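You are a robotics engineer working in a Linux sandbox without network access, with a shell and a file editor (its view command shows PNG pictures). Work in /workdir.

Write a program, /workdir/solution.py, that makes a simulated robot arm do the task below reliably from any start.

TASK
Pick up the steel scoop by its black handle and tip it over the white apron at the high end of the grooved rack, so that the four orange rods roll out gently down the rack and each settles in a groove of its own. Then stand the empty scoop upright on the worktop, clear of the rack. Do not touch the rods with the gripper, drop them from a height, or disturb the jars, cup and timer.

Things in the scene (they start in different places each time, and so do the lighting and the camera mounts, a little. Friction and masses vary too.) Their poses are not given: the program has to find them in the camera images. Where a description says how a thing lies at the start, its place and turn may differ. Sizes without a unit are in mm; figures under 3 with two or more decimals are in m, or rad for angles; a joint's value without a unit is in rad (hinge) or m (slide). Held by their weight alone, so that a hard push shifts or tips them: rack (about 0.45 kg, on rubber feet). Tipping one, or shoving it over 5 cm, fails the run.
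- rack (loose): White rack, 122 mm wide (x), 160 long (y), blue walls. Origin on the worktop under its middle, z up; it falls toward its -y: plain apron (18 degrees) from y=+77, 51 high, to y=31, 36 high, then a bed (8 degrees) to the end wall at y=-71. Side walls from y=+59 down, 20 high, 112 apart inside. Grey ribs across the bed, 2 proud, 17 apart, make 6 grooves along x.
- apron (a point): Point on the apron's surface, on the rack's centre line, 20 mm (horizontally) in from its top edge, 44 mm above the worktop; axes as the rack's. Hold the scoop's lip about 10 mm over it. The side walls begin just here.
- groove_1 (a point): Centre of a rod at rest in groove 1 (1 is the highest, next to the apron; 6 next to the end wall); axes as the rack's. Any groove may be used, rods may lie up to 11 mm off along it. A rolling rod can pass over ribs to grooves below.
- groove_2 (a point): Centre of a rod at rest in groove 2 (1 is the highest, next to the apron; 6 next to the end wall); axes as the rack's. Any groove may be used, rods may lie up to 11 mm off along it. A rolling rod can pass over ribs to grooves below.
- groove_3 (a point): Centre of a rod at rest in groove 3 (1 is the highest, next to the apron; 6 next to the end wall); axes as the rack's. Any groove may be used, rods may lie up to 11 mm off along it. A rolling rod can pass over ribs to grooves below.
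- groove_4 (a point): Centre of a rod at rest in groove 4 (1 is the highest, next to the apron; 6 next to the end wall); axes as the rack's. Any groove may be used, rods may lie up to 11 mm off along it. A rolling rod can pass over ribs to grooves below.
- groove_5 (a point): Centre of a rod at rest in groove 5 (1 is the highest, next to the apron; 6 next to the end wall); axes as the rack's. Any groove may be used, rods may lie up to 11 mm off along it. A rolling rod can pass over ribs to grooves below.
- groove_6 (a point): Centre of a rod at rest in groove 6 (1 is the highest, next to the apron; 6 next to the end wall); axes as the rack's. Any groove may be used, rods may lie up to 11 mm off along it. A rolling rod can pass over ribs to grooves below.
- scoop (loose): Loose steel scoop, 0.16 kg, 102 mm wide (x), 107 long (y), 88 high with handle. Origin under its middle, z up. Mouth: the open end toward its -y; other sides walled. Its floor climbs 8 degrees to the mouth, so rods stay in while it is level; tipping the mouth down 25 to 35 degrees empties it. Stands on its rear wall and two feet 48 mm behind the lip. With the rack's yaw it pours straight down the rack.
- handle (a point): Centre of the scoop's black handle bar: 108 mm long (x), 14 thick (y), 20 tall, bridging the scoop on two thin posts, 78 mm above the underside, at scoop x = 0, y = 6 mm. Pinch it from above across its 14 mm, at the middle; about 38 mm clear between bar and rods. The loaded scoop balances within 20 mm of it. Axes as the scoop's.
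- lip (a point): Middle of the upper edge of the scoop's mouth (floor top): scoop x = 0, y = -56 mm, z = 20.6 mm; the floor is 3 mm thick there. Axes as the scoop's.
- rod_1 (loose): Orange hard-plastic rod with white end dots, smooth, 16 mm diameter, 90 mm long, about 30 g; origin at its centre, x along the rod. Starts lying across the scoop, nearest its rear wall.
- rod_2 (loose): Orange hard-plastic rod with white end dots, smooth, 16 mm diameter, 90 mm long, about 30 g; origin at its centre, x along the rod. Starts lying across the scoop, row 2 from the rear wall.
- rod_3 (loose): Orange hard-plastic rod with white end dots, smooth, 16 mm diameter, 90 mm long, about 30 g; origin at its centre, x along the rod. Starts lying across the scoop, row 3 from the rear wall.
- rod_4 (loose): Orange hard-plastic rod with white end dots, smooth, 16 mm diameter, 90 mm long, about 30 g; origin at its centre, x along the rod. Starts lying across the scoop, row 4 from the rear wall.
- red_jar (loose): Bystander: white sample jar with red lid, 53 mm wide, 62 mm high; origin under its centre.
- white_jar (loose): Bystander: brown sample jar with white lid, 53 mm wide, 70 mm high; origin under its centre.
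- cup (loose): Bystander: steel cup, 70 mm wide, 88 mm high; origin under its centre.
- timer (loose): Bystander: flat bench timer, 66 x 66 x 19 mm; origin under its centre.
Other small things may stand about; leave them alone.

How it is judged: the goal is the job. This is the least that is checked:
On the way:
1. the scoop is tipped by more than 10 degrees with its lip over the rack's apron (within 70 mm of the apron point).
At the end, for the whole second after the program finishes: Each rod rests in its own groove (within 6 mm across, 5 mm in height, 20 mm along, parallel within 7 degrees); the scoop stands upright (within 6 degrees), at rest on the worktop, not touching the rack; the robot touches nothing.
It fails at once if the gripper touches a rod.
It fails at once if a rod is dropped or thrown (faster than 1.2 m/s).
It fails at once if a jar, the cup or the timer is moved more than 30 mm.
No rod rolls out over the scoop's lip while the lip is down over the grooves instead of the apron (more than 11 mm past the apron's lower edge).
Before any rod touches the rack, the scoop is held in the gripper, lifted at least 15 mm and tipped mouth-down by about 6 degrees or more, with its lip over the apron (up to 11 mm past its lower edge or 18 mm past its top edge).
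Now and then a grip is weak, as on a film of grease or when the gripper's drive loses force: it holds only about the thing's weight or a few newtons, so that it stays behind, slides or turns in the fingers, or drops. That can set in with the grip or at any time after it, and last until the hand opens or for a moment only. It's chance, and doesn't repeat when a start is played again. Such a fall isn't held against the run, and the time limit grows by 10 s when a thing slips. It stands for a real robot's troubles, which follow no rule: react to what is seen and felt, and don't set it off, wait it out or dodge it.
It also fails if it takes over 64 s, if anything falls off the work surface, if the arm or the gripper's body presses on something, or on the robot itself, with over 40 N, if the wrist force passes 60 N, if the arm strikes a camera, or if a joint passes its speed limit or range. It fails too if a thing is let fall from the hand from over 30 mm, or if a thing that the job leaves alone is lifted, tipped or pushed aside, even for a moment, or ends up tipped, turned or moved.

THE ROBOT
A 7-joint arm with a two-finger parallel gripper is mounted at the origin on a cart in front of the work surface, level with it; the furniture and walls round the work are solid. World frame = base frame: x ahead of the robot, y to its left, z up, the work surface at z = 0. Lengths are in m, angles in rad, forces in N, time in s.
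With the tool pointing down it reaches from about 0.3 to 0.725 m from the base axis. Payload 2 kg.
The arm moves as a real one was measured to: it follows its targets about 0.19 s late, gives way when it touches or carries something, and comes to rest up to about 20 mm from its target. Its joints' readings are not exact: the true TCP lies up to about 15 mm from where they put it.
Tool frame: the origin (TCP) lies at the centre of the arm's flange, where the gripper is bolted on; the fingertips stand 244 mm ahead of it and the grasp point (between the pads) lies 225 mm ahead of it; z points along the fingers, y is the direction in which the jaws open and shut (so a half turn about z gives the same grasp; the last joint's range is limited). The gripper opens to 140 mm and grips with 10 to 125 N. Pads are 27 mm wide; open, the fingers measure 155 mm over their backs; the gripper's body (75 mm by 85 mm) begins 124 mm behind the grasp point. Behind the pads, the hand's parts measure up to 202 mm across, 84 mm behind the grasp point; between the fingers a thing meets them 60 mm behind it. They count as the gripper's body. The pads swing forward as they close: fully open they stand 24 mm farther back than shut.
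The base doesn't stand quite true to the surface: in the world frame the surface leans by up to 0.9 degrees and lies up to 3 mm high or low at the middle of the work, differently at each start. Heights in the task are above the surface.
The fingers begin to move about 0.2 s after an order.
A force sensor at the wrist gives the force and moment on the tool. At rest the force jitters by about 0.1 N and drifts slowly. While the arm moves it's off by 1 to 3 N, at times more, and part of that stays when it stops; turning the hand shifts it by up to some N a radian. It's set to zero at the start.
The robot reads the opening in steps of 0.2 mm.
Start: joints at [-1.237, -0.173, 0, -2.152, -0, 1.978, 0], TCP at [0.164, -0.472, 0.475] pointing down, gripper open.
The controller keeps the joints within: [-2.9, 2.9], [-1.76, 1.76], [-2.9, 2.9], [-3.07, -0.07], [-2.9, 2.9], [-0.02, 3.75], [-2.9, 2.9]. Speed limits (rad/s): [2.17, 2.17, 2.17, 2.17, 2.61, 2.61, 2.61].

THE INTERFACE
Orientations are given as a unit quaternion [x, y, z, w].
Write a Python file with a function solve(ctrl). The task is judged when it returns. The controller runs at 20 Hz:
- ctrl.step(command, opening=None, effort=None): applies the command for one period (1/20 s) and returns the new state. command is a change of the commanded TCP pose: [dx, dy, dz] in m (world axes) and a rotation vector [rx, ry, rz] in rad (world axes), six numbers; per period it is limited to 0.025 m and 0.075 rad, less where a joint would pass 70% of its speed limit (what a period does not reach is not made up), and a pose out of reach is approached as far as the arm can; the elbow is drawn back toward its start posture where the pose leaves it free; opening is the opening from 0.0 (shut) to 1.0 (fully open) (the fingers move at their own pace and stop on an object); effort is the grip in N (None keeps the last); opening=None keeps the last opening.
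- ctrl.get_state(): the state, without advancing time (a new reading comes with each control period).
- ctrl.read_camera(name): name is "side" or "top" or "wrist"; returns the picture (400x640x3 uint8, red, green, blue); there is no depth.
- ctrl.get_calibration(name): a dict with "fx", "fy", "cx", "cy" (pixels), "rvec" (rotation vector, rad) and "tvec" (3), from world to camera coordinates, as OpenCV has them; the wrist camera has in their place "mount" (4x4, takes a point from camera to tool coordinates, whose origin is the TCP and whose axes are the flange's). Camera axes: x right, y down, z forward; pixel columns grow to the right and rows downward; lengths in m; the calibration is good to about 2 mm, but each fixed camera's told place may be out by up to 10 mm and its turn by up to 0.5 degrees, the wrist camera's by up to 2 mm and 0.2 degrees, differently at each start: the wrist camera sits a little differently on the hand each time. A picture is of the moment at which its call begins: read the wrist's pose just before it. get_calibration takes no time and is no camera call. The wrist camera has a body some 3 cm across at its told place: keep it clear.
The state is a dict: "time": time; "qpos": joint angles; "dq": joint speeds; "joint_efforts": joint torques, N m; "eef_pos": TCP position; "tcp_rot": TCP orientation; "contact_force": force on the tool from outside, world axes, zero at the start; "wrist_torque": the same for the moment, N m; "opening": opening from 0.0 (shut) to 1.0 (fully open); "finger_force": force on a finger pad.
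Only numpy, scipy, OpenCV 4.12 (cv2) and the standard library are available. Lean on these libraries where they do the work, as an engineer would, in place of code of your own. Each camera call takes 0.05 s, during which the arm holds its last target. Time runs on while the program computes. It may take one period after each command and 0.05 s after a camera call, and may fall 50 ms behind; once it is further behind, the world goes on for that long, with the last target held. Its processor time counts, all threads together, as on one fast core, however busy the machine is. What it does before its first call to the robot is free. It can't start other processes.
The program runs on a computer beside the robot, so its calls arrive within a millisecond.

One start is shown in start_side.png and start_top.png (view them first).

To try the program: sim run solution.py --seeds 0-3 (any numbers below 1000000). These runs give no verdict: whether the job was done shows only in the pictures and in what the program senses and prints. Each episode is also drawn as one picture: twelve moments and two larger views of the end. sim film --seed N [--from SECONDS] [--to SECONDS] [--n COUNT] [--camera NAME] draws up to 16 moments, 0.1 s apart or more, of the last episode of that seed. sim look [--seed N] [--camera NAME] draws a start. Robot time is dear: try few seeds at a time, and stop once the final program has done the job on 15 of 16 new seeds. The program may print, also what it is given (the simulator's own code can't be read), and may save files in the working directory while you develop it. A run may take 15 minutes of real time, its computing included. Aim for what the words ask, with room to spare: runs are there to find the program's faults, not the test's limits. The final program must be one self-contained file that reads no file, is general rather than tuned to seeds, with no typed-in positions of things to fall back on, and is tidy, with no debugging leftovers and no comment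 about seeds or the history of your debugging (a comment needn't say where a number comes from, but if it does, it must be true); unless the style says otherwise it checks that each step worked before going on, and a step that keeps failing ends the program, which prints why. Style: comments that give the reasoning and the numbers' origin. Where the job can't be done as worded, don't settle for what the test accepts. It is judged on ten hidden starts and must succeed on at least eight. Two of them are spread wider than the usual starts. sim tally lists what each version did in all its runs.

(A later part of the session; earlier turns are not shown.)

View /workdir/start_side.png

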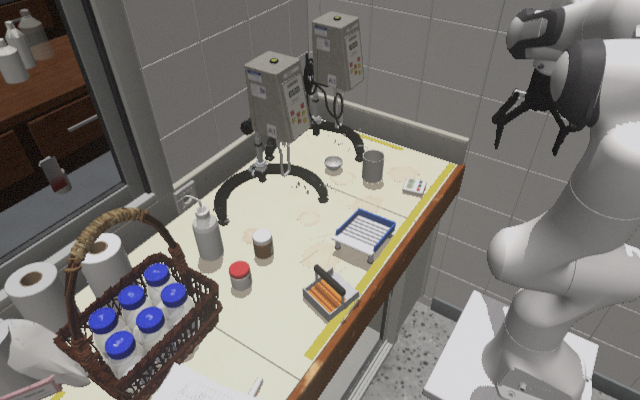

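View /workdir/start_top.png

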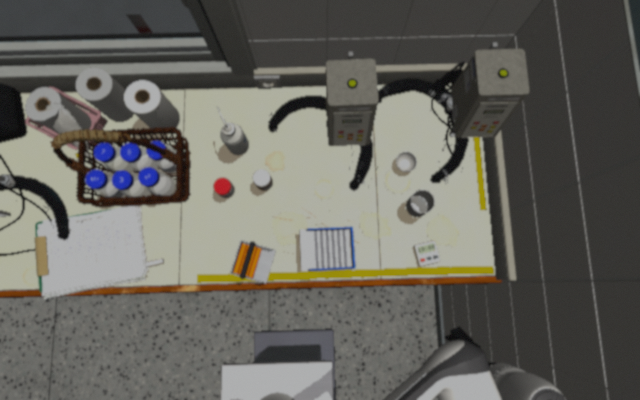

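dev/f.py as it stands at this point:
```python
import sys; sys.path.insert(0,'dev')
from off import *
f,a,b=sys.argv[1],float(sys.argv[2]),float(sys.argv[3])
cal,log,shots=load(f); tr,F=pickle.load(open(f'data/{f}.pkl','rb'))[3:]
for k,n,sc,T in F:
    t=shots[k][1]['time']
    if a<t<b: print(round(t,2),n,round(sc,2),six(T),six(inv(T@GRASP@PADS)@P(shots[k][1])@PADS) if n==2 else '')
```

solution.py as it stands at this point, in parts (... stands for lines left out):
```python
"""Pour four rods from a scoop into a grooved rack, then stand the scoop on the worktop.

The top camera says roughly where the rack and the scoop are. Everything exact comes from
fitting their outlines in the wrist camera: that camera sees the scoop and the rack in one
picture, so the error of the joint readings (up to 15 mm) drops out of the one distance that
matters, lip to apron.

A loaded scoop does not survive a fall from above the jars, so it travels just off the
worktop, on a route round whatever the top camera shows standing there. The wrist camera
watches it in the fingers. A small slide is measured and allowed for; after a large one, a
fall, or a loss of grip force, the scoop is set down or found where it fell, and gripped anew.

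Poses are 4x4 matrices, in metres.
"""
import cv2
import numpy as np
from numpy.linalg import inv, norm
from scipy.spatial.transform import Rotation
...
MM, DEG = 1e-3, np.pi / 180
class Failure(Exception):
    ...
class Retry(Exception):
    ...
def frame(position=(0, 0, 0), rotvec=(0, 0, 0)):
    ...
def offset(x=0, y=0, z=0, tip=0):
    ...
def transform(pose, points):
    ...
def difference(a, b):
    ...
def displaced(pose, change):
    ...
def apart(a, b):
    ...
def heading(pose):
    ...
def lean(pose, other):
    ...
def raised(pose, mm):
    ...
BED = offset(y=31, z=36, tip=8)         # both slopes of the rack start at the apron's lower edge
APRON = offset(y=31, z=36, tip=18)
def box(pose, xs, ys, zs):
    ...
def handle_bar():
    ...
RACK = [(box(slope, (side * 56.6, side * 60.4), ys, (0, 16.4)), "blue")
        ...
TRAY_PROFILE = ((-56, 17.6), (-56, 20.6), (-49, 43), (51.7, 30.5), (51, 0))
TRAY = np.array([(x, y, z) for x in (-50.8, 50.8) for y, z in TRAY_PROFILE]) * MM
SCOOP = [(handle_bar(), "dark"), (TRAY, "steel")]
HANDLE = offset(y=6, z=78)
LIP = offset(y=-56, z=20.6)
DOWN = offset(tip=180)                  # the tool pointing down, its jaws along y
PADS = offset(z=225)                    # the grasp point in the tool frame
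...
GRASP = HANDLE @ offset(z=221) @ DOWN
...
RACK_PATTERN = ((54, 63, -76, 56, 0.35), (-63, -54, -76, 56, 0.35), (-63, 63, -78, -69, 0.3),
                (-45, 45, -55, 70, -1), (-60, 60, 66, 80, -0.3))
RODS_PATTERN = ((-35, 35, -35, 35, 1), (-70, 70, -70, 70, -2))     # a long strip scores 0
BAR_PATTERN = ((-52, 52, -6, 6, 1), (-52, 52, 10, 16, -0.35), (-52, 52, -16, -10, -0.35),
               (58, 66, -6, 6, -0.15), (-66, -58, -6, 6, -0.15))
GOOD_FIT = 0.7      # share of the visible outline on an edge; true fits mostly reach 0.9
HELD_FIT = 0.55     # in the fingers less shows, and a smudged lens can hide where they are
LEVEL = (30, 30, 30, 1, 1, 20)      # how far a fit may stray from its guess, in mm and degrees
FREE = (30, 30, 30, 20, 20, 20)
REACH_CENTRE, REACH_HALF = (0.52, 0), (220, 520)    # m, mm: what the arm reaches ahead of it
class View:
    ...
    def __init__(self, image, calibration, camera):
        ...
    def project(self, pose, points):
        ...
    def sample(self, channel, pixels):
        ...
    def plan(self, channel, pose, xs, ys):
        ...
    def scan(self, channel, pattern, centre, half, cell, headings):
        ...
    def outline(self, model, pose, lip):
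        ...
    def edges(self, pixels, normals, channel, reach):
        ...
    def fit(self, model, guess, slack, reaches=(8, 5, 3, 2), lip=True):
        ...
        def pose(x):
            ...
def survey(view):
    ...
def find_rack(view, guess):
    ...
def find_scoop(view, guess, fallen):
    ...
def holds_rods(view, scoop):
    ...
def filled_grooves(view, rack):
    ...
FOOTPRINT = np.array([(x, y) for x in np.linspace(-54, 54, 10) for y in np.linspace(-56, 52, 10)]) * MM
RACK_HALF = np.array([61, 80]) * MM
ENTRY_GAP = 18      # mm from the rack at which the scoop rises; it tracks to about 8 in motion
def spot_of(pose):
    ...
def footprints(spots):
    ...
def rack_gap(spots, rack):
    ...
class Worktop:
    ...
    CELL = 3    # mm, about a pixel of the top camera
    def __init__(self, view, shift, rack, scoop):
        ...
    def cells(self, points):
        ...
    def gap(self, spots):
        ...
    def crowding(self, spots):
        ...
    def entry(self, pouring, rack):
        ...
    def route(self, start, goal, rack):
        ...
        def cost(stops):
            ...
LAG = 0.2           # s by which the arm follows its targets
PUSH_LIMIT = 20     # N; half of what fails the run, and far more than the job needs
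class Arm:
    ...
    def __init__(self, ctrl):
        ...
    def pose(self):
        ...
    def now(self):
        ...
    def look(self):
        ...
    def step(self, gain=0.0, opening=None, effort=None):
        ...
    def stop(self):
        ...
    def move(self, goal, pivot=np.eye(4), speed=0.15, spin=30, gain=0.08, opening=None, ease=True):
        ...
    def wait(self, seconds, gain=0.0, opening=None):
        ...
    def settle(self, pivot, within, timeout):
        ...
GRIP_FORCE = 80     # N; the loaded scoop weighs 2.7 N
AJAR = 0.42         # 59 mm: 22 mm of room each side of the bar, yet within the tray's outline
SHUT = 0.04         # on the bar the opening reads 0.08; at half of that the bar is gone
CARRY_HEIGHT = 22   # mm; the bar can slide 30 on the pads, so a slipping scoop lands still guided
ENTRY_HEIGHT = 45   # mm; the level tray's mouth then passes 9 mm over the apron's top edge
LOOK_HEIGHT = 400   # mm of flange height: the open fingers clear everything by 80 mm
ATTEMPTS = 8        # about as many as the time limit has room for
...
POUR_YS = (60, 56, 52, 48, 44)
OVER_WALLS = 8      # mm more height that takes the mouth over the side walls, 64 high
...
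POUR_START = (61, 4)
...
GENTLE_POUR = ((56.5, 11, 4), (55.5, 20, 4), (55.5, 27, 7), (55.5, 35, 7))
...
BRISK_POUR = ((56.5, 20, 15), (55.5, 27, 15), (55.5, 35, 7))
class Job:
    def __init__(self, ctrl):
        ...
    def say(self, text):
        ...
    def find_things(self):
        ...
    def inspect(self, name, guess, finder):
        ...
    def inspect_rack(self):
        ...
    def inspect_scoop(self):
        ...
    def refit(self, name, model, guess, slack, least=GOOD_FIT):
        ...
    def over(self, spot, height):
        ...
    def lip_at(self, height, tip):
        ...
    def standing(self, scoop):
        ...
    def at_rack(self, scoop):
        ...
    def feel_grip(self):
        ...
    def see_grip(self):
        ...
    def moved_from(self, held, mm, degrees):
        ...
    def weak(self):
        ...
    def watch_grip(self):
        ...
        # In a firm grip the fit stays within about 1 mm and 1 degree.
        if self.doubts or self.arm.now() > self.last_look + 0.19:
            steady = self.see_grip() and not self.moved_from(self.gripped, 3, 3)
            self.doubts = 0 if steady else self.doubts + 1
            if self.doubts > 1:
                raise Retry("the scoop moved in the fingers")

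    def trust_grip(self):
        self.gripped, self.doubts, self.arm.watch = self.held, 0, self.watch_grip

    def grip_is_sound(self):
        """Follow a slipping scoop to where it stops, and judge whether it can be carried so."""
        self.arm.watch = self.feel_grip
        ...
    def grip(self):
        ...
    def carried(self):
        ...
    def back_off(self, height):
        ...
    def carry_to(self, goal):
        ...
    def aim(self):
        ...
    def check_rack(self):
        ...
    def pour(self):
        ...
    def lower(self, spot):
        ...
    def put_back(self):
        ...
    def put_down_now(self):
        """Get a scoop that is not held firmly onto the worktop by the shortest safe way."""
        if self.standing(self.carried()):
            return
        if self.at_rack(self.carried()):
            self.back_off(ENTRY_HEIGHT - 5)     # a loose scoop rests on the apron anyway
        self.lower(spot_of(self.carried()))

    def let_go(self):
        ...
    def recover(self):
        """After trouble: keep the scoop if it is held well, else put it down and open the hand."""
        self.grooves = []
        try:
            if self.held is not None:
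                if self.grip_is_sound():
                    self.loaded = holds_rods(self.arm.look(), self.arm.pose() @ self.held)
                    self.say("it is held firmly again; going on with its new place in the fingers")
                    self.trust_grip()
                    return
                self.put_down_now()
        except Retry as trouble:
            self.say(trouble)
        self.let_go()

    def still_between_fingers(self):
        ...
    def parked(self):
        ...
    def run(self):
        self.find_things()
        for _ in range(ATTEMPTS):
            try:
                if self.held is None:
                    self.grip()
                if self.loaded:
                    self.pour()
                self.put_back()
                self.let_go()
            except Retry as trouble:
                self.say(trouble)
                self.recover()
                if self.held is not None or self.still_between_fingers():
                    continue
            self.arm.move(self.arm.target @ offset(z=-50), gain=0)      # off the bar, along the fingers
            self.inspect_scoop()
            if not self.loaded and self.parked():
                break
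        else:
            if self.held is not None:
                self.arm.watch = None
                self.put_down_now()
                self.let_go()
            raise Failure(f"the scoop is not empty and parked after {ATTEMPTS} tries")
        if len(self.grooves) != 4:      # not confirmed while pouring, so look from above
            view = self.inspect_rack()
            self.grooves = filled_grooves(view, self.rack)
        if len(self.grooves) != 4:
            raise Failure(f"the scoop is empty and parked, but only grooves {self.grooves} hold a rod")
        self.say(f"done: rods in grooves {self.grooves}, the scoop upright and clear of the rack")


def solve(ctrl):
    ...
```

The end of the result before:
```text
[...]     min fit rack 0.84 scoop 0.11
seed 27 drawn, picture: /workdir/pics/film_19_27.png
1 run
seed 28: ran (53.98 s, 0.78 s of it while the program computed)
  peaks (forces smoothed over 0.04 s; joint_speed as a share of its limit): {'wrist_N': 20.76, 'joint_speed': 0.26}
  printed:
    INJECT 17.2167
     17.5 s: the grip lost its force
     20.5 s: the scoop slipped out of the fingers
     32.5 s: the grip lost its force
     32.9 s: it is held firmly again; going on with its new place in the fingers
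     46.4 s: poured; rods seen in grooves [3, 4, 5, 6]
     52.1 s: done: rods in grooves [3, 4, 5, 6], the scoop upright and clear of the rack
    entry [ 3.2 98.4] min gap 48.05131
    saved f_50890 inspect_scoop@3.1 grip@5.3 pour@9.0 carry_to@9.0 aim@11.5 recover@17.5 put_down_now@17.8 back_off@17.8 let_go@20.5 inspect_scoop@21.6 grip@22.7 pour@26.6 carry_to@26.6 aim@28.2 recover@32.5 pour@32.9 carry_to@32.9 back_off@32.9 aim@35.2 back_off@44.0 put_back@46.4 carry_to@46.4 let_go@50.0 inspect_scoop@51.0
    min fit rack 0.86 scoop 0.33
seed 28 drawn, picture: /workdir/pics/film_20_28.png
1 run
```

```bash
cd /workdir; sim film --seed 28 --from 17.2 --to 21 --n 16 --camera wrist; sim film --seed 27 --from 14.4 --to 18.2 --n 16 --camera wrist; python3 dev/f.py f_50890 17.3 18; python3 dev/f.py f_87470 14.5 15.1
```

```text
picture: /workdir/pics/part_2_28.png
picture: /workdir/pics/part_3_27.png
17.32 2 0.98 [551.3 -11.1  60.9  14.1  -1.2   2.3] [ 2.5 -1.3  1.1  0.1  0.3 -0.1]
17.52 2 0.96 [551.6 -12.2  52.2  12.   -1.5   2.3] [ 2.9 -1.  -8.3  3.  -0.  -0. ]
17.62 2 0.99 [551.4 -11.8  52.5  12.9  -1.4   2.3] [ 2.9 -1.1 -8.5  2.4  0.1 -0. ]
17.72 2 0.99 [551.4 -11.9  52.6  13.3  -1.4   2.3] [ 3.  -1.1 -8.6  2.2  0.  -0. ]
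14.57 2 1.0 [ 501.7 -117.1   53.     3.8   -1.4   -8.2] [2.7 0.8 1.7 0.  0.3 0.1]
14.78 2 1.0 [ 502.3 -116.5   44.4    2.1   -1.3   -8. ] [ 3.   1.1 -7.6  2.   0.4  0.1]
14.88 2 0.99 [ 502.8 -114.9   44.1    2.4   -1.3   -7.9] [ 3.   1.1 -8.1  1.7  0.5  0. ]
14.97 2 1.0 [ 502.9 -114.4   43.6    2.6   -1.3   -7.9] [ 2.9  1.  -8.5  1.5  0.4  0. ]
```

View /workdir/pics/part_2_28.png

View /workdir/pics/part_3_27.png

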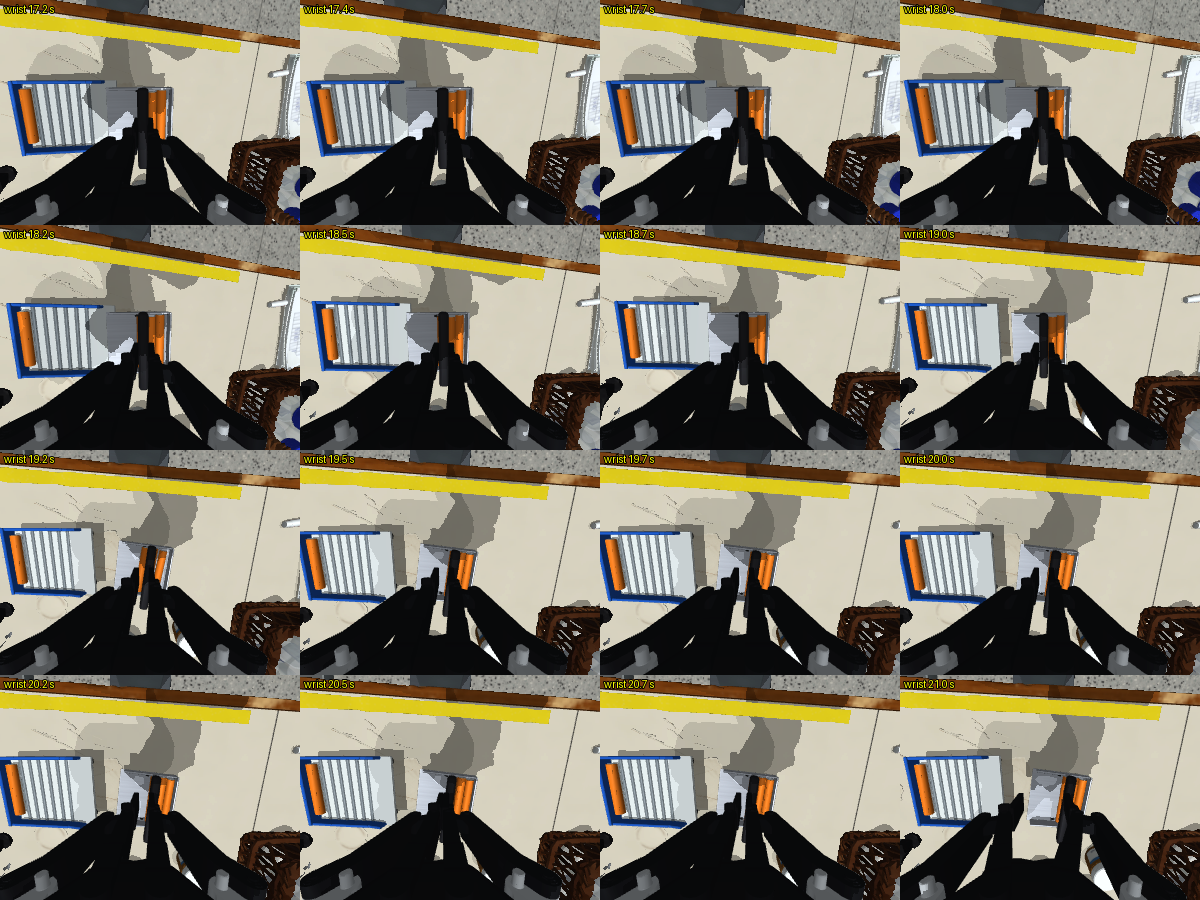

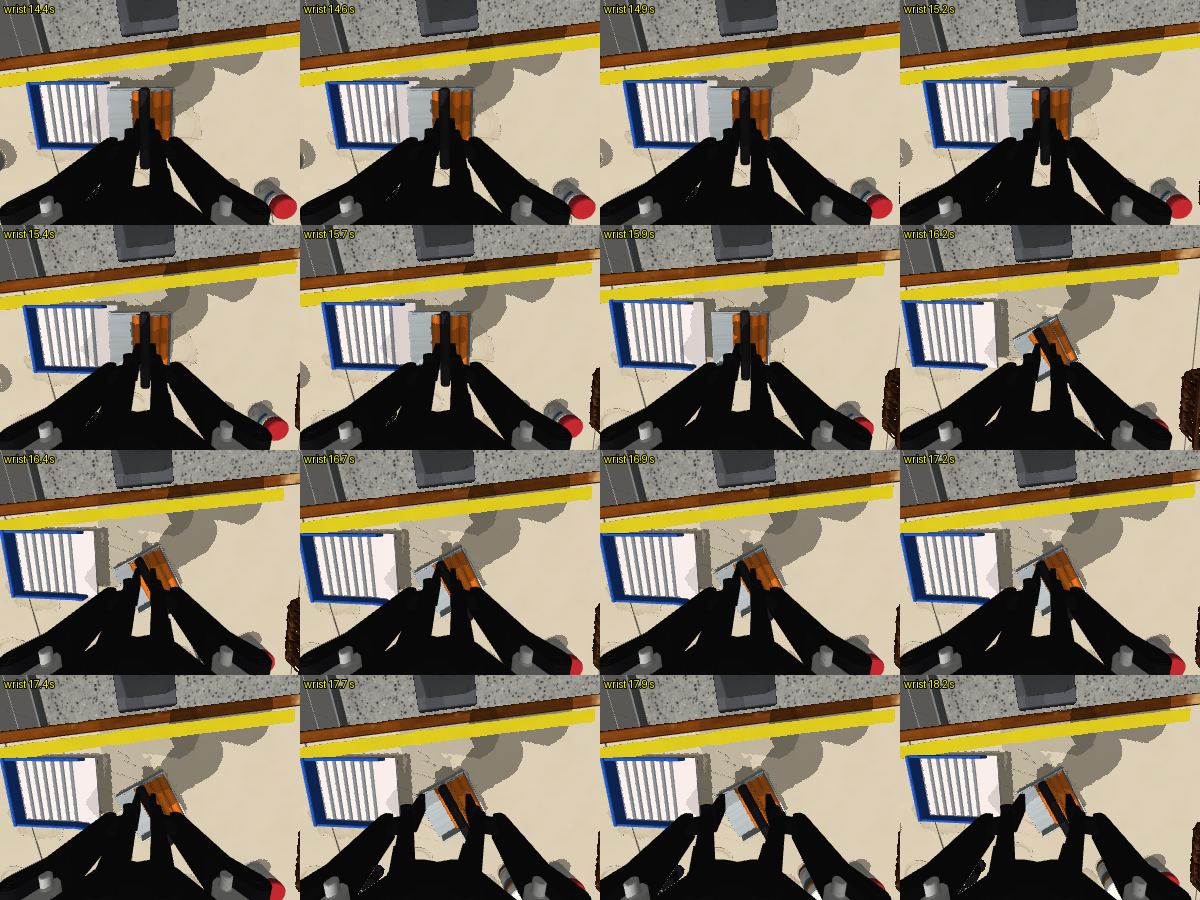

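```bash
cd /workdir; python3 - <<'E'
s=open('solution.py').read()
def rep(a,b):
    global s
    assert s.count(a)==1,(s.count(a),a)
    s=s.replace(a,b)
rep('''    def trust_grip(self):''','''    def follow_loose_grip(self):
        """While putting a loose scoop down: once it has fallen, the hand must not follow it."""
        self.feel_grip()
        if self.doubts or self.arm.now() > self.last_look + 0.14:
            self.doubts = 0 if self.see_grip() else self.doubts + 1
            if self.doubts > 1 and self.weak():
                self.held = None
                raise Retry("the scoop fell out of the slack fingers")

    def trust_grip(self):''')
rep('''        if self.standing(self.carried()):
            return
        if self.at_rack(self.carried()):
            self.back_off(ENTRY_HEIGHT - 5)     # a loose scoop rests on the apron anyway
        self.lower(spot_of(self.carried()))
''','''        self.doubts, self.arm.watch = 0, self.follow_loose_grip
        if self.at_rack(self.carried()) and not self.standing(self.carried()):
            self.back_off(ENTRY_HEIGHT - 5)     # a loose scoop rests on the apron anyway
        if not self.standing(self.carried()):
            self.lower(spot_of(self.carried()))
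''')
rep('''                self.arm.watch = None
                self.put_down_now()
''','''                self.put_down_now()
''')
open('solution.py','w').write(s)
E
sed -n '/^# -* arm/,$p' solution.py
```

```text
# ---------------------------------------------------------------------------- arm

LAG = 0.2           # s by which the arm follows its targets
PUSH_LIMIT = 20     # N; half of what fails the run, and far more than the job needs


class Arm:
    """Smooth moves of the tool, with an integrator against joint friction and sag."""

    def __init__(self, ctrl):
        self.ctrl = ctrl
        self.calibration = ctrl.get_calibration("wrist")
        self.state = ctrl.get_state()
        self.target = self.commanded = self.pose()
        self.history = [(self.state["time"], self.target)]
        self.correction = np.zeros(6)
        self.watch = None       # called after every period, while something is held

    def pose(self):
        return frame(self.state["eef_pos"], Rotation.from_quat(self.state["tcp_rot"]).as_rotvec())

    def now(self):
        self.state = self.ctrl.get_state()
        return self.state["time"]

    def look(self):
        self.now()
        return View(self.ctrl.read_camera("wrist"), self.calibration,
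                    self.pose() @ self.calibration["mount"])

    def step(self, gain=0.0, opening=None, effort=None):
        """Command the target for one period.

        Friction leaves the arm some 5 mm and 1 to 3 degrees off. The error is taken against
        the target of LAG ago, so that mere lateness is not integrated. With 4 periods of
        delay the loop would ring at a gain of 0.35; callers stay under half of that.
        """
        time = self.now()
        self.history.append((time, self.target))
        while self.history[1][0] <= time - LAG + 0.01:
            del self.history[0]
        limit = np.repeat([6 * MM, 1.2 * DEG], 3)
        error = np.clip(difference(self.pose(), self.history[0][1]), -limit, limit)
        self.correction = np.clip(self.correction + gain * error, -4 * limit, 4 * limit)
        change = difference(self.commanded, displaced(self.target, self.correction))
        change /= max(1, norm(change[:3]) / 0.024, norm(change[3:]) / 0.07)     # the step limits
        before = self.state["contact_force"]
        self.state = self.ctrl.step(change, opening, effort)
        self.commanded = displaced(self.commanded, change)
        # Twice over the limit, and growing: the fingers' closing gives a single short spike.
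        if PUSH_LIMIT < norm(before) < norm(self.state["contact_force"]):
            self.stop()
            raise Retry("the hand pushed against something")
        if self.watch:
            self.watch()

    def stop(self):
        """Stay where the arm really is, and stop pressing on anything."""
        self.target = self.pose()
        self.history = [(self.state["time"], self.target)]

    def move(self, goal, pivot=np.eye(4), speed=0.15, spin=30, gain=0.08, opening=None, ease=True):
        """Bring the frame `pivot` (in the tool) straight to `goal`, at mean m/s and degrees/s."""
        start, began = self.target @ pivot, self.now()
        change = difference(start, goal)
        distance = norm(change[:3])
        duration = max(distance / speed, norm(change[3:]) / DEG / spin, 0.1)
        if ease:    # peak acceleration 0.6 m/s^2, under half of what would start the rods rolling
            duration = max(duration, np.pi * np.sqrt(distance / (2 * 0.6)))
        share = 0
        while share < 1:    # by the clock, since pictures on the way take periods too
            share = min(1, (self.now() - began + 0.05) / duration)
            done = (1 - np.cos(np.pi * share)) / 2 if ease else share
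            self.target = displaced(start, done * change) @ inv(pivot)
            self.step(gain, opening)

    def wait(self, seconds, gain=0.0, opening=None):
        until = self.now() + seconds
        while self.now() < until - 0.01:
            self.step(gain, opening)

    def settle(self, pivot, within, timeout):
        """Wait for the pivot to come within some mm of its target; returns what is left, in mm."""
        self.wait(LAG + 0.1, gain=0.12)
        until = self.now() + timeout
        while True:
            distance, angle = apart(self.pose() @ pivot, self.target @ pivot)
            if (distance < within and angle < 0.4 * within) or self.now() > until:
                return distance
            self.step(gain=0.15)


# ---------------------------------------------------------------------------- the job

GRIP_FORCE = 80     # N; the loaded scoop weighs 2.7 N
AJAR = 0.42         # 59 mm: 22 mm of room each side of the bar, yet within the tray's outline
SHUT = 0.04         # on the bar the opening reads 0.08; at half of that the bar is gone
CARRY_HEIGHT = 22   # mm; the bar can slide 30 on the pads, so a slipping scoop lands still guided
ENTRY_HEIGHT = 45   # mm; the level tray's mouth then passes 9 mm over the apron's top edge
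LOOK_HEIGHT = 400   # mm of flange height: the open fingers clear everything by 80 mm
ATTEMPTS = 8        # about as many as the time limit has room for

# The lip's path in the rack frame. At y = 60 it is over the apron (45 high there) and just
# short of the side walls, so a sideways error cannot make it hit them. Where a jar stands in
# the way behind, it goes further in, up to y = 44, where the feet near the apron's top edge.
POUR_YS = (60, 56, 52, 48, 44)
OVER_WALLS = 8      # mm more height that takes the mouth over the side walls, 64 high
# The tray's underside has to clear the apron's top edge, 51 high, so the lip starts high and
# sinks to its 10 mm as it tips.
POUR_START = (61, 4)
# (lip height, tip, degrees per second.) The floor is level at 8 degrees, and the rods leave
# between 10 and 20; crossing that range slowly lets them out at low speed.
GENTLE_POUR = ((56.5, 11, 4), (55.5, 20, 4), (55.5, 27, 7), (55.5, 35, 7))
# A slow rod can stop at the feet, which stand a little proud of the floor. Once it has rolled
# back, a quicker tip gives it the run-up to pass them.
BRISK_POUR = ((56.5, 20, 15), (55.5, 27, 15), (55.5, 35, 7))


class Job:
    def __init__(self, ctrl):
        self.ctrl = ctrl
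        self.arm = Arm(ctrl)
        self.rack = self.scoop = None       # latest poses in the world
        self.home = None                    # where the scoop first stood: known to be free
        self.worktop = self.entry = None    # the map, and the spot where the scoop meets the rack
        self.pour_y, self.extra_height = POUR_YS[0], 0
        self.held = None                    # the scoop's pose in the tool frame, while gripped
        self.gripped = None                 # ... and as it was when last known to be firm
        self.loaded = True                  # whether rods were in it when last seen
        self.grooves = []                   # the grooves last seen filled
        self.last_look, self.doubts = 0.0, 0

    def say(self, text):
        print(f"{self.arm.now():5.1f} s: {text}")

    # ---- finding things

    def find_things(self):
        calibration = self.ctrl.get_calibration("top")
        camera = inv(frame(calibration["tvec"], calibration["rvec"]))
        for _ in range(3):
            view = View(self.ctrl.read_camera("top"), calibration, camera)
            rough = survey(view)
            if rough:
                break
        else:
            raise Failure("the top camera does not show both the rack and the rods")
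        self.rack, self.scoop = rough
        self.inspect_rack()
        self.inspect_scoop()
        # What the top camera found of the scoop was the rods, whose middle is at y = 16.
        shift = (self.rack - rough[0] + self.scoop @ offset(y=16) - rough[1])[:2, 3] / 2
        self.worktop = Worktop(view, shift, self.rack, self.scoop)
        for self.pour_y in POUR_YS:
            pouring = spot_of(self.lip_at(*POUR_START) @ inv(LIP))
            if self.worktop.gap(pouring)[0] > 15:
                break
            self.extra_height = OVER_WALLS
        self.entry = self.worktop.entry(pouring, self.rack)

    def inspect(self, name, guess, finder):
        """Look down on a thing with the hand open, from other places too if it does not fit."""
        spot = frame(np.r_[guess[:2, 3], 0], (0, 0, heading(guess)))
        # The fingers hide the lower part of the picture, so the hand stands a little beyond.
        for x, y in ((30, 0), (0, -30), (55, -20)):
            self.arm.move(spot @ offset(x, y, LOOK_HEIGHT) @ DOWN, speed=0.22, spin=45, gain=0, opening=1.0)
            self.arm.wait(2 * LAG)
            view = self.arm.look()
            pose, score = finder(view)
            if score > GOOD_FIT:
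                return pose, view
        raise Failure(f"the wrist camera cannot make out the {name}")

    def inspect_rack(self):
        self.rack, view = self.inspect("rack", self.rack, lambda v: find_rack(v, self.rack))
        return view

    def inspect_scoop(self):
        fallen = self.home is not None
        self.scoop, view = self.inspect("scoop", self.scoop, lambda v: find_scoop(v, self.scoop, fallen))
        if not fallen:
            self.home = self.scoop
        self.loaded = holds_rods(view, self.scoop)

    def refit(self, name, model, guess, slack, least=GOOD_FIT):
        """A close look at something whose pose is nearly known."""
        for _ in range(3):
            pose, score = self.arm.look().fit(model, guess, slack)
            if score > least:
                return pose
            self.arm.wait(0.1)
        raise Retry(f"lost sight of the {name}")

    def over(self, spot, height):
        """The pose of a level scoop `height` mm above a spot on the worktop."""
        # The worktop is known at the scoop's first place and at the rack; it is flat between.
        along = self.rack[:3, 3] - self.home[:3, 3]
        share = (spot[:2] - self.home[:2, 3]) @ along[:2] / (along[:2] @ along[:2])
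        pose = self.home @ frame(rotvec=(0, 0, spot[2] - heading(self.home)))
        pose[:3, 3] = np.r_[spot[:2], self.home[2, 3] + share * along[2] + height * MM]
        return pose

    def lip_at(self, height, tip):
        return self.rack @ offset(y=self.pour_y, z=height, tip=tip)

    def standing(self, scoop):
        """Whether a scoop in this pose is upright on the worktop, as near as can be measured."""
        return lean(scoop, self.home) < 5 and (scoop - self.over(spot_of(scoop), 0))[2, 3] < 4 * MM

    def at_rack(self, scoop):
        return rack_gap(spot_of(scoop), self.rack)[0] < 8

    # ---- watching the grip

    def feel_grip(self):
        """Raise if the fingers have closed on nothing."""
        self.scoop = self.arm.pose() @ self.held
        if self.arm.state["opening"] < SHUT:
            self.held = None
            raise Retry("the scoop slipped out of the fingers")

    def see_grip(self):
        """Measure the scoop in the fingers; returns whether it could be made out."""
        view = self.arm.look()
        self.last_look = self.arm.state["time"]
        tool = self.arm.pose()
        pose, score = view.fit(SCOOP, tool @ self.held, FREE, reaches=(6, 3, 2), lip=False)
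        if score > HELD_FIT:
            self.held, self.scoop = inv(tool) @ pose, pose
        return score > HELD_FIT

    def moved_from(self, held, mm, degrees):
        distance, angle = apart(self.held @ HANDLE, held @ HANDLE)
        return distance > mm or angle > degrees

    def weak(self):
        return self.arm.state["finger_force"] < GRIP_FORCE / 2

    def watch_grip(self):
        self.feel_grip()
        if self.weak():
            raise Retry("the grip lost its force")
        # One odd picture may be glare or a shadow: it is checked at once by a second one.
        # In a firm grip the fit stays within about 1 mm and 1 degree.
        if self.doubts or self.arm.now() > self.last_look + 0.19:
            steady = self.see_grip() and not self.moved_from(self.gripped, 3, 3)
            self.doubts = 0 if steady else self.doubts + 1
            if self.doubts > 1:
                raise Retry("the scoop moved in the fingers")

    def follow_loose_grip(self):
        """While putting a loose scoop down: once it has fallen, the hand must not follow it."""
        self.feel_grip()
        if self.doubts or self.arm.now() > self.last_look + 0.14:
            self.doubts = 0 if self.see_grip() else self.doubts + 1
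            if self.doubts > 1 and self.weak():
                self.held = None
                raise Retry("the scoop fell out of the slack fingers")

    def trust_grip(self):
        self.gripped, self.doubts, self.arm.watch = self.held, 0, self.watch_grip

    def grip_is_sound(self):
        """Follow a slipping scoop to where it stops, and judge whether it can be carried so."""
        self.arm.watch = self.feel_grip
        still = 0
        for _ in range(5):
            before = self.held
            self.arm.step()
            still = still + 1 if self.see_grip() and not self.moved_from(before, 1.5, 1.5) else 0
            if still == 2:
                break
        # 13 mm down, the bar's lower edge has reached the fingertips.
        return still == 2 and not self.weak() and not self.moved_from(inv(GRASP), 12, 6)

    # ---- steps

    def grip(self):
        arm = self.arm
        # The joints' error changes from place to place, so the aim is renewed on the way down.
        # At 45 mm back the fingertips are still 12 mm above the bar.
        if apart(arm.pose() @ PADS, self.scoop @ GRASP @ PADS)[0] > 45:
            arm.move(self.scoop @ offset(z=45) @ GRASP, spin=45, opening=AJAR)
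            arm.settle(PADS, within=3, timeout=0.6)
        for _ in range(3):
            self.scoop = self.refit("scoop", SCOOP, self.scoop, FREE)
            distance, angle = apart(arm.pose() @ PADS, self.scoop @ GRASP @ PADS)
            if distance < 4.5 and angle < 2:      # what is left is measured once it is gripped
                break
            arm.move(self.scoop @ GRASP, speed=0.06)
            arm.settle(PADS, within=1.5, timeout=0.8)
        if distance > 7:
            raise Retry("could not bring the fingers round the handle")

        until = arm.now() + 1.2     # closing from AJAR takes 0.45 s
        while self.weak() and arm.now() < until:
            arm.step(opening=0.0, effort=GRIP_FORCE)
        arm.wait(0.15)
        if not SHUT < arm.state["opening"] < 0.13 or self.weak():
            raise Retry("the fingers did not close firmly on the bar")
        self.scoop = self.refit("scoop", SCOOP, self.scoop, FREE, HELD_FIT)
        self.held = inv(arm.pose()) @ self.scoop
        self.trust_grip()

    def carried(self):
        return self.arm.target @ self.held

    def back_off(self, height):
        """From over the apron to the entry spot."""
        arm, lip = self.arm, self.held @ LIP
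        mouth = (inv(self.rack) @ self.carried())[2, 1]     # sine of the tip
        if mouth > np.sin(2 * DEG):     # level first: no rod may leave while the lip draws back
            arm.move(raised(self.lip_at(*POUR_START), 4 + self.extra_height), lip, spin=17, gain=0.12)
        elif mouth < -np.sin(6 * DEG):      # picked up leaning on the rack: levelling lowers the lip
            goal = self.over(spot_of(self.carried() @ HANDLE), ENTRY_HEIGHT + 5 + HANDLE[2, 3] / MM)
            arm.move(raised(arm.target, (goal - self.carried() @ HANDLE)[2, 3] / MM), speed=0.06)
            arm.move(goal, self.held @ HANDLE)
        arm.move(self.over(self.entry, height + self.extra_height) @ LIP, lip, speed=0.06)

    def carry_to(self, goal):
        """Lift the scoop a little and take it to a spot. Staying behind shows as a slide."""
        arm = self.arm
        if self.at_rack(self.carried()) and not self.standing(self.carried()):
            self.back_off(ENTRY_HEIGHT)
        start = spot_of(self.carried())
        stops = self.worktop.route(start, goal, self.rack)
        arm.move(self.over(start, CARRY_HEIGHT), self.held, speed=0.05, gain=0.12)
        for spot in stops:
            arm.move(self.over(spot, CARRY_HEIGHT), self.held, speed=0.1, gain=0.12)

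    def aim(self):
        """Bring the lip over the apron, checked against the rack in the same picture."""
        arm = self.arm
        arm.settle(self.held @ LIP, within=3, timeout=0.5)
        for _ in range(4 if self.extra_height else 3):
            lip = self.held @ LIP
            # From an entry far to one side the fingers hide too much of the rack to measure it.
            if abs((inv(self.rack) @ arm.pose() @ lip)[0, 3]) < 30 * MM:
                self.rack = self.refit("rack", RACK, self.rack, LEVEL)
            goal = self.lip_at(*POUR_START)
            distance, angle = apart(arm.pose() @ lip, goal)
            if distance < 2.5 and angle < 1.2:
                return
            if self.extra_height and norm((goal - arm.pose() @ lip)[:2, 3]) > 8 * MM:
                goal = raised(goal, 4 + self.extra_height)      # between the walls only from above
            arm.move(goal, lip, speed=0.04, gain=0.12)
            arm.settle(lip, within=1.5, timeout=0.7)
        distance, _ = apart(arm.pose() @ lip, self.lip_at(*POUR_START))
        if distance > 6:
            raise Retry("could not bring the lip over the apron")

    def check_rack(self):
        """Renew the rack's pose, which seems to shift as the hand turns, and count its rods."""
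        view = self.arm.look()
        rack, score = view.fit(RACK, self.rack, LEVEL, reaches=(5, 3, 2))
        if score > GOOD_FIT:
            self.rack = rack
        self.grooves = filled_grooves(view, self.rack)

    def pour(self):
        arm = self.arm
        self.carry_to(self.entry)
        arm.move(self.over(self.entry, ENTRY_HEIGHT + self.extra_height), self.held, speed=0.05, gain=0.12)
        for path in (GENTLE_POUR, BRISK_POUR, BRISK_POUR):
            self.aim()
            lip = self.held @ LIP
            for height, tip, rate in path:
                arm.move(self.lip_at(height, tip), lip, spin=rate, gain=0.15, ease=False)
                if tip > 25:        # time for the last rod to settle
                    arm.wait(0.6, gain=0.1)
                self.check_rack()
                if tip > 25 and len(self.grooves) == 4:
                    break
            self.back_off(ENTRY_HEIGHT)
            # A rod can hide under the handle; in the level scoop it has rolled into view.
            arm.wait(LAG, gain=0.1)
            self.loaded = holds_rods(arm.look(), arm.pose() @ self.held)
            self.say(f"poured; rods seen in grooves {self.grooves}")
            if not self.loaded:
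                return
        raise Retry("a rod stays in the scoop")

    def lower(self, spot):
        """Lower the scoop until the worktop takes its weight."""
        arm = self.arm
        arm.move(self.over(spot, 8), self.held, speed=0.06)
        arm.wait(LAG + 0.1, gain=0.08)
        hanging = arm.state["contact_force"][2]
        # A scoop that is loose in the fingers gives no push back, so there is also a floor: 2 mm
        # under the height of a fresh grasp. The arm runs on by 4; the rods are 25 further down.
        floor = (self.over(spot, -2) @ GRASP)[2, 3]
        while (arm.state["contact_force"][2] < hanging + 3.5 and arm.pose()[2, 3] > floor
               and arm.target[2, 3] > floor - 10 * MM):
            arm.target = raised(arm.target, -1)
            arm.step(gain=0.05)
        arm.wait(LAG)
        arm.stop()

    def put_back(self):
        self.carry_to(spot_of(self.home))
        self.lower(spot_of(self.home))

    def put_down_now(self):
        """Get a scoop that is not held firmly onto the worktop by the shortest safe way."""
        self.doubts, self.arm.watch = 0, self.follow_loose_grip
        if self.at_rack(self.carried()) and not self.standing(self.carried()):
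            self.back_off(ENTRY_HEIGHT - 5)     # a loose scoop rests on the apron anyway
        if not self.standing(self.carried()):
            self.lower(spot_of(self.carried()))

    def let_go(self):
        arm = self.arm
        arm.watch = self.held = None
        until = arm.now() + 1.5
        while arm.state["opening"] < AJAR - 0.05 and arm.now() < until:
            arm.step(opening=AJAR)
        if arm.state["opening"] < 0.2:
            raise Failure("the gripper does not open")

    def recover(self):
        """After trouble: keep the scoop if it is held well, else put it down and open the hand."""
        self.grooves = []
        try:
            if self.held is not None:
                if self.grip_is_sound():
                    self.loaded = holds_rods(self.arm.look(), self.arm.pose() @ self.held)
                    self.say("it is held firmly again; going on with its new place in the fingers")
                    self.trust_grip()
                    return
                self.put_down_now()
        except Retry as trouble:
            self.say(trouble)
        self.let_go()

    def still_between_fingers(self):
        """Whether a scoop with rods in it stands ready to be gripped again on the spot."""
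        view = self.arm.look()
        pose, score = view.fit(SCOOP, self.scoop, FREE)
        aside = (inv(self.arm.pose()) @ pose @ HANDLE)[:2, 3]
        if score < 0.85 or norm(aside) > 12 * MM or not holds_rods(view, pose):
            return False
        self.scoop = pose
        return True

    def parked(self):
        return lean(self.scoop, self.home) < 5 and not self.at_rack(self.scoop)

    def run(self):
        self.find_things()
        for _ in range(ATTEMPTS):
            try:
                if self.held is None:
                    self.grip()
                if self.loaded:
                    self.pour()
                self.put_back()
                self.let_go()
            except Retry as trouble:
                self.say(trouble)
                self.recover()
                if self.held is not None or self.still_between_fingers():
                    continue
            self.arm.move(self.arm.target @ offset(z=-50), gain=0)      # off the bar, along the fingers
            self.inspect_scoop()
            if not self.loaded and self.parked():
                break
        else:
            if self.held is not None:
                self.put_down_now()
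                self.let_go()
            raise Failure(f"the scoop is not empty and parked after {ATTEMPTS} tries")
        if len(self.grooves) != 4:      # not confirmed while pouring, so look from above
            view = self.inspect_rack()
            self.grooves = filled_grooves(view, self.rack)
        if len(self.grooves) != 4:
            raise Failure(f"the scoop is empty and parked, but only grooves {self.grooves} hold a rod")
        self.say(f"done: rods in grooves {self.grooves}, the scoop upright and clear of the rack")


def solve(ctrl):
    job = Job(ctrl)
    try:
        job.run()
    except (Failure, Retry) as reason:
        job.say(f"giving up: {reason}")
```

```bash
cd /workdir; python3 - <<'E'
s=open('solution.py').read()
def rep(a,b):
    global s
    assert s.count(a)==1,(s.count(a),a)
    s=s.replace(a,b)
rep("A loaded scoop does not survive a fall from above the jars, so it travels just off the\nworktop,","A loaded scoop spills if it falls from the height of the jars, so it travels just off the\nworktop,")
rep('''    def wait(self, seconds, gain=0.0, opening=None):''','''    def wait(self, seconds, gain=0.0):''')
rep('''until - 0.01:
            self.step(gain, opening)''','''until - 0.01:
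            self.step(gain)''')
rep('''its target; returns what is left, in mm."""''','''its target, or for the timeout."""''')
rep('''self.now() > until:
                return distance''','''self.now() > until:
                return''')
rep("the open fingers clear everything by 80 mm","the open fingers pass 90 mm over the cup")
rep('''# A slow rod can stop at the feet, which stand a little proud of the floor. Once it has rolled
# back, a quicker tip gives it the run-up to pass them.''','''# A slow rod can stop under the handle, where the feet show through the floor. Once it has
# rolled back, a quicker tip gives it more of a run-up.''')
rep('''        for self.pour_y in POUR_YS:
            pouring''','''        for y in POUR_YS:
            self.pour_y, self.extra_height = y, 0 if y == POUR_YS[0] else OVER_WALLS
            pouring''')
rep('''                break
            self.extra_height = OVER_WALLS
''','''                break
''')
rep('''        spot = frame(np.r_[guess[:2, 3], 0], (0, 0, heading(guess)))
''','''        turn = np.clip(heading(guess), -1, 1)       # well inside the last joint's range
        spot = frame(np.r_[guess[:2, 3], 0], (0, 0, turn))
''')
rep('''        if mouth > np.sin(2 * DEG):     # level first: no rod may leave while the lip draws back
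''','''        if mouth > np.sin(2 * DEG) and apart(self.carried() @ LIP, self.lip_at(*POUR_START))[0] < 25:
            # Level first: no rod may leave while the lip draws back.
''')
rep('''        if self.at_rack(self.carried()) and not self.standing(self.carried()):
            self.back_off(ENTRY_HEIGHT)
''','''        if self.at_rack(self.carried()):
            if self.standing(self.carried()):       # lifting it here could hook the apron's edge
                arm.move(self.over(spot_of(self.carried()), 4), self.held)
                arm.move(self.over(self.entry, 6), self.held, speed=0.06)
            else:
                self.back_off(ENTRY_HEIGHT)
''')
open('solution.py','w').write(s)
E
python3 -m pyflakes solution.py 2>/dev/null; awk 'length>112' solution.py; sim run solution.py --seeds 100-103
```

```text
seed 100: ran (62.83 s, 0.83 s of it while the program computed)
  peaks (forces smoothed over 0.04 s; joint_speed as a share of its limit): {'wrist_N': 11.74, 'joint_speed': 0.29}
  printed:
     10.8 s: the scoop moved in the fingers
     11.0 s: it is held firmly again; going on with its new place in the fingers
     12.1 s: the scoop moved in the fingers
     19.4 s: the scoop moved in the fingers
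     19.7 s: it is held firmly again; going on with its new place in the fingers
     20.1 s: the scoop moved in the fingers
     20.4 s: it is held firmly again; going on with its new place in the fingers
     31.1 s: the scoop moved in the fingers
     31.3 s: it is held firmly again; going on with its new place in the fingers
     50.4 s: poured; rods seen in grooves [4, 5, 6]
     61.5 s: giving up: the scoop is empty and parked, but only grooves [4, 5, 6] hold a rod
seed 101: ran (33.11 s, 1.16 s of it while the program computed)
  peaks (forces smoothed over 0.04 s; joint_speed as a share of its limit): {'wrist_N': 4.77, 'joint_speed': 0.26}
  printed:
     24.7 s: poured; rods seen in grooves [3, 4, 5, 6]
     31.8 s: done: rods in grooves [3, 4, 5, 6], the scoop upright and clear of the rack
seed 102: ran (34.99 s, 1.34 s of it while the program computed)
  peaks (forces smoothed over 0.04 s; joint_speed as a share of its limit): {'wrist_N': 3.03, 'joint_speed': 0.26}
  printed:
     26.1 s: poured; rods seen in grooves [3, 4, 5, 6]
     33.7 s: done: rods in grooves [3, 4, 5, 6], the scoop upright and clear of the rack
seed 103: ran (31.3 s, 1.3 s of it while the program computed)
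  peaks (forces smoothed over 0.04 s; joint_speed as a share of its limit): {'wrist_N': 5.66, 'joint_speed': 0.33}
  printed:
     23.7 s: poured; rods seen in grooves [3, 4, 5, 6]
     30.0 s: done: rods in grooves [3, 4, 5, 6], the scoop upright and clear of the rack
seed 100 drawn, picture: /workdir/pics/film_24_100.png
seed 101 drawn, picture: /workdir/pics/film_24_101.png
seed 102 drawn, picture: /workdir/pics/film_24_102.png
seed 103 drawn, picture: /workdir/pics/film_24_103.png
4 run
```

View /workdir/pics/film_24_100.png

```bash
cd /workdir; sim film --seed 100 --from 9.5 --to 13 --n 16 --camera wrist; sim film --seed 100 --from 28 --to 49 --n 16 --camera wrist
```

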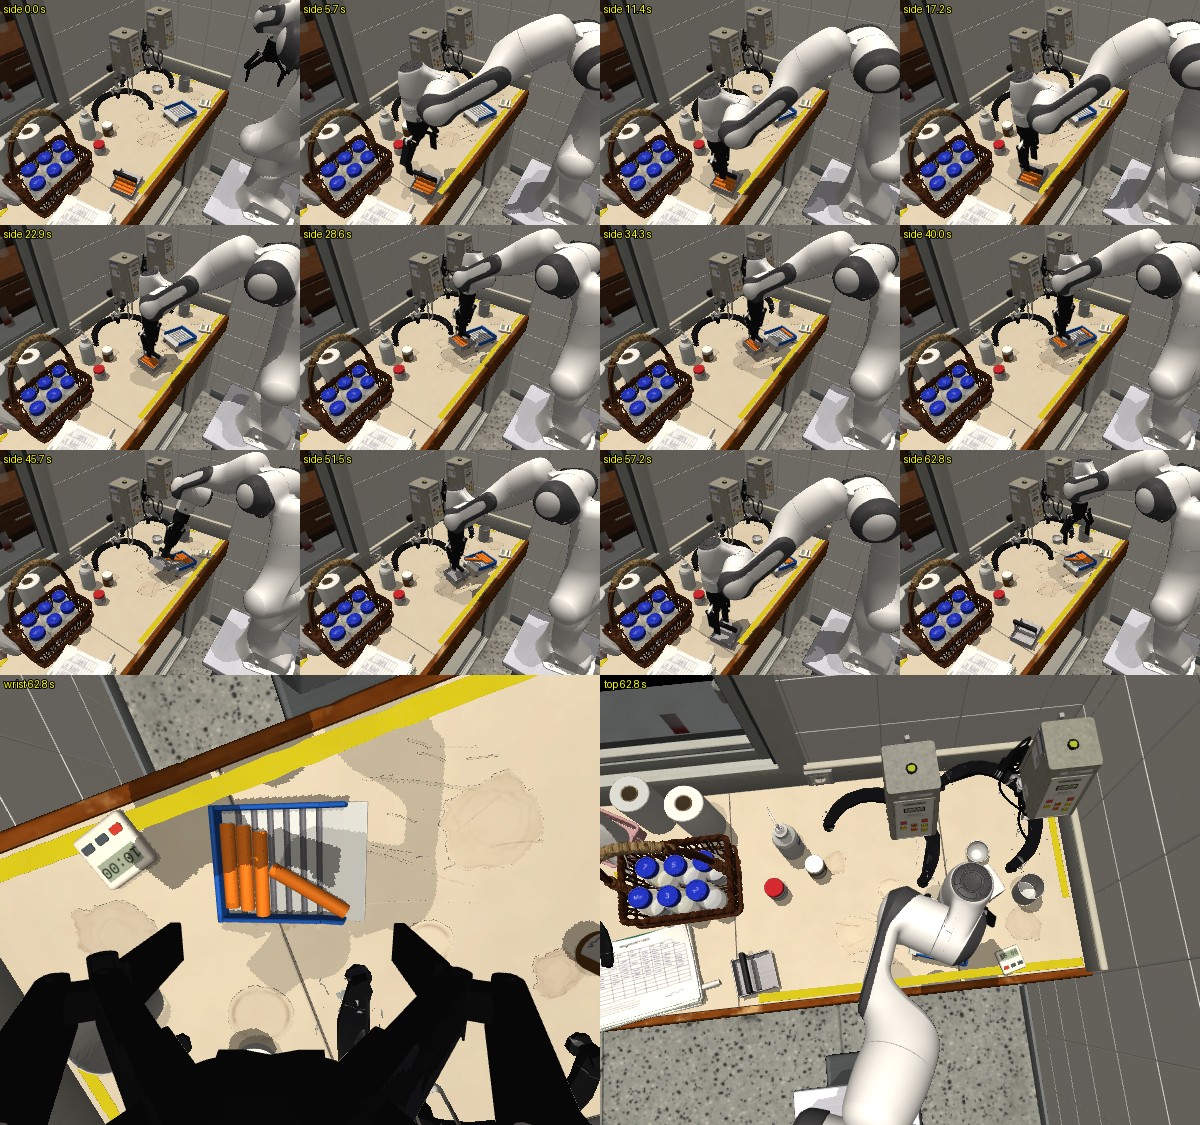

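```text
picture: /workdir/pics/part_4_100.png
picture: /workdir/pics/part_5_100.png
```

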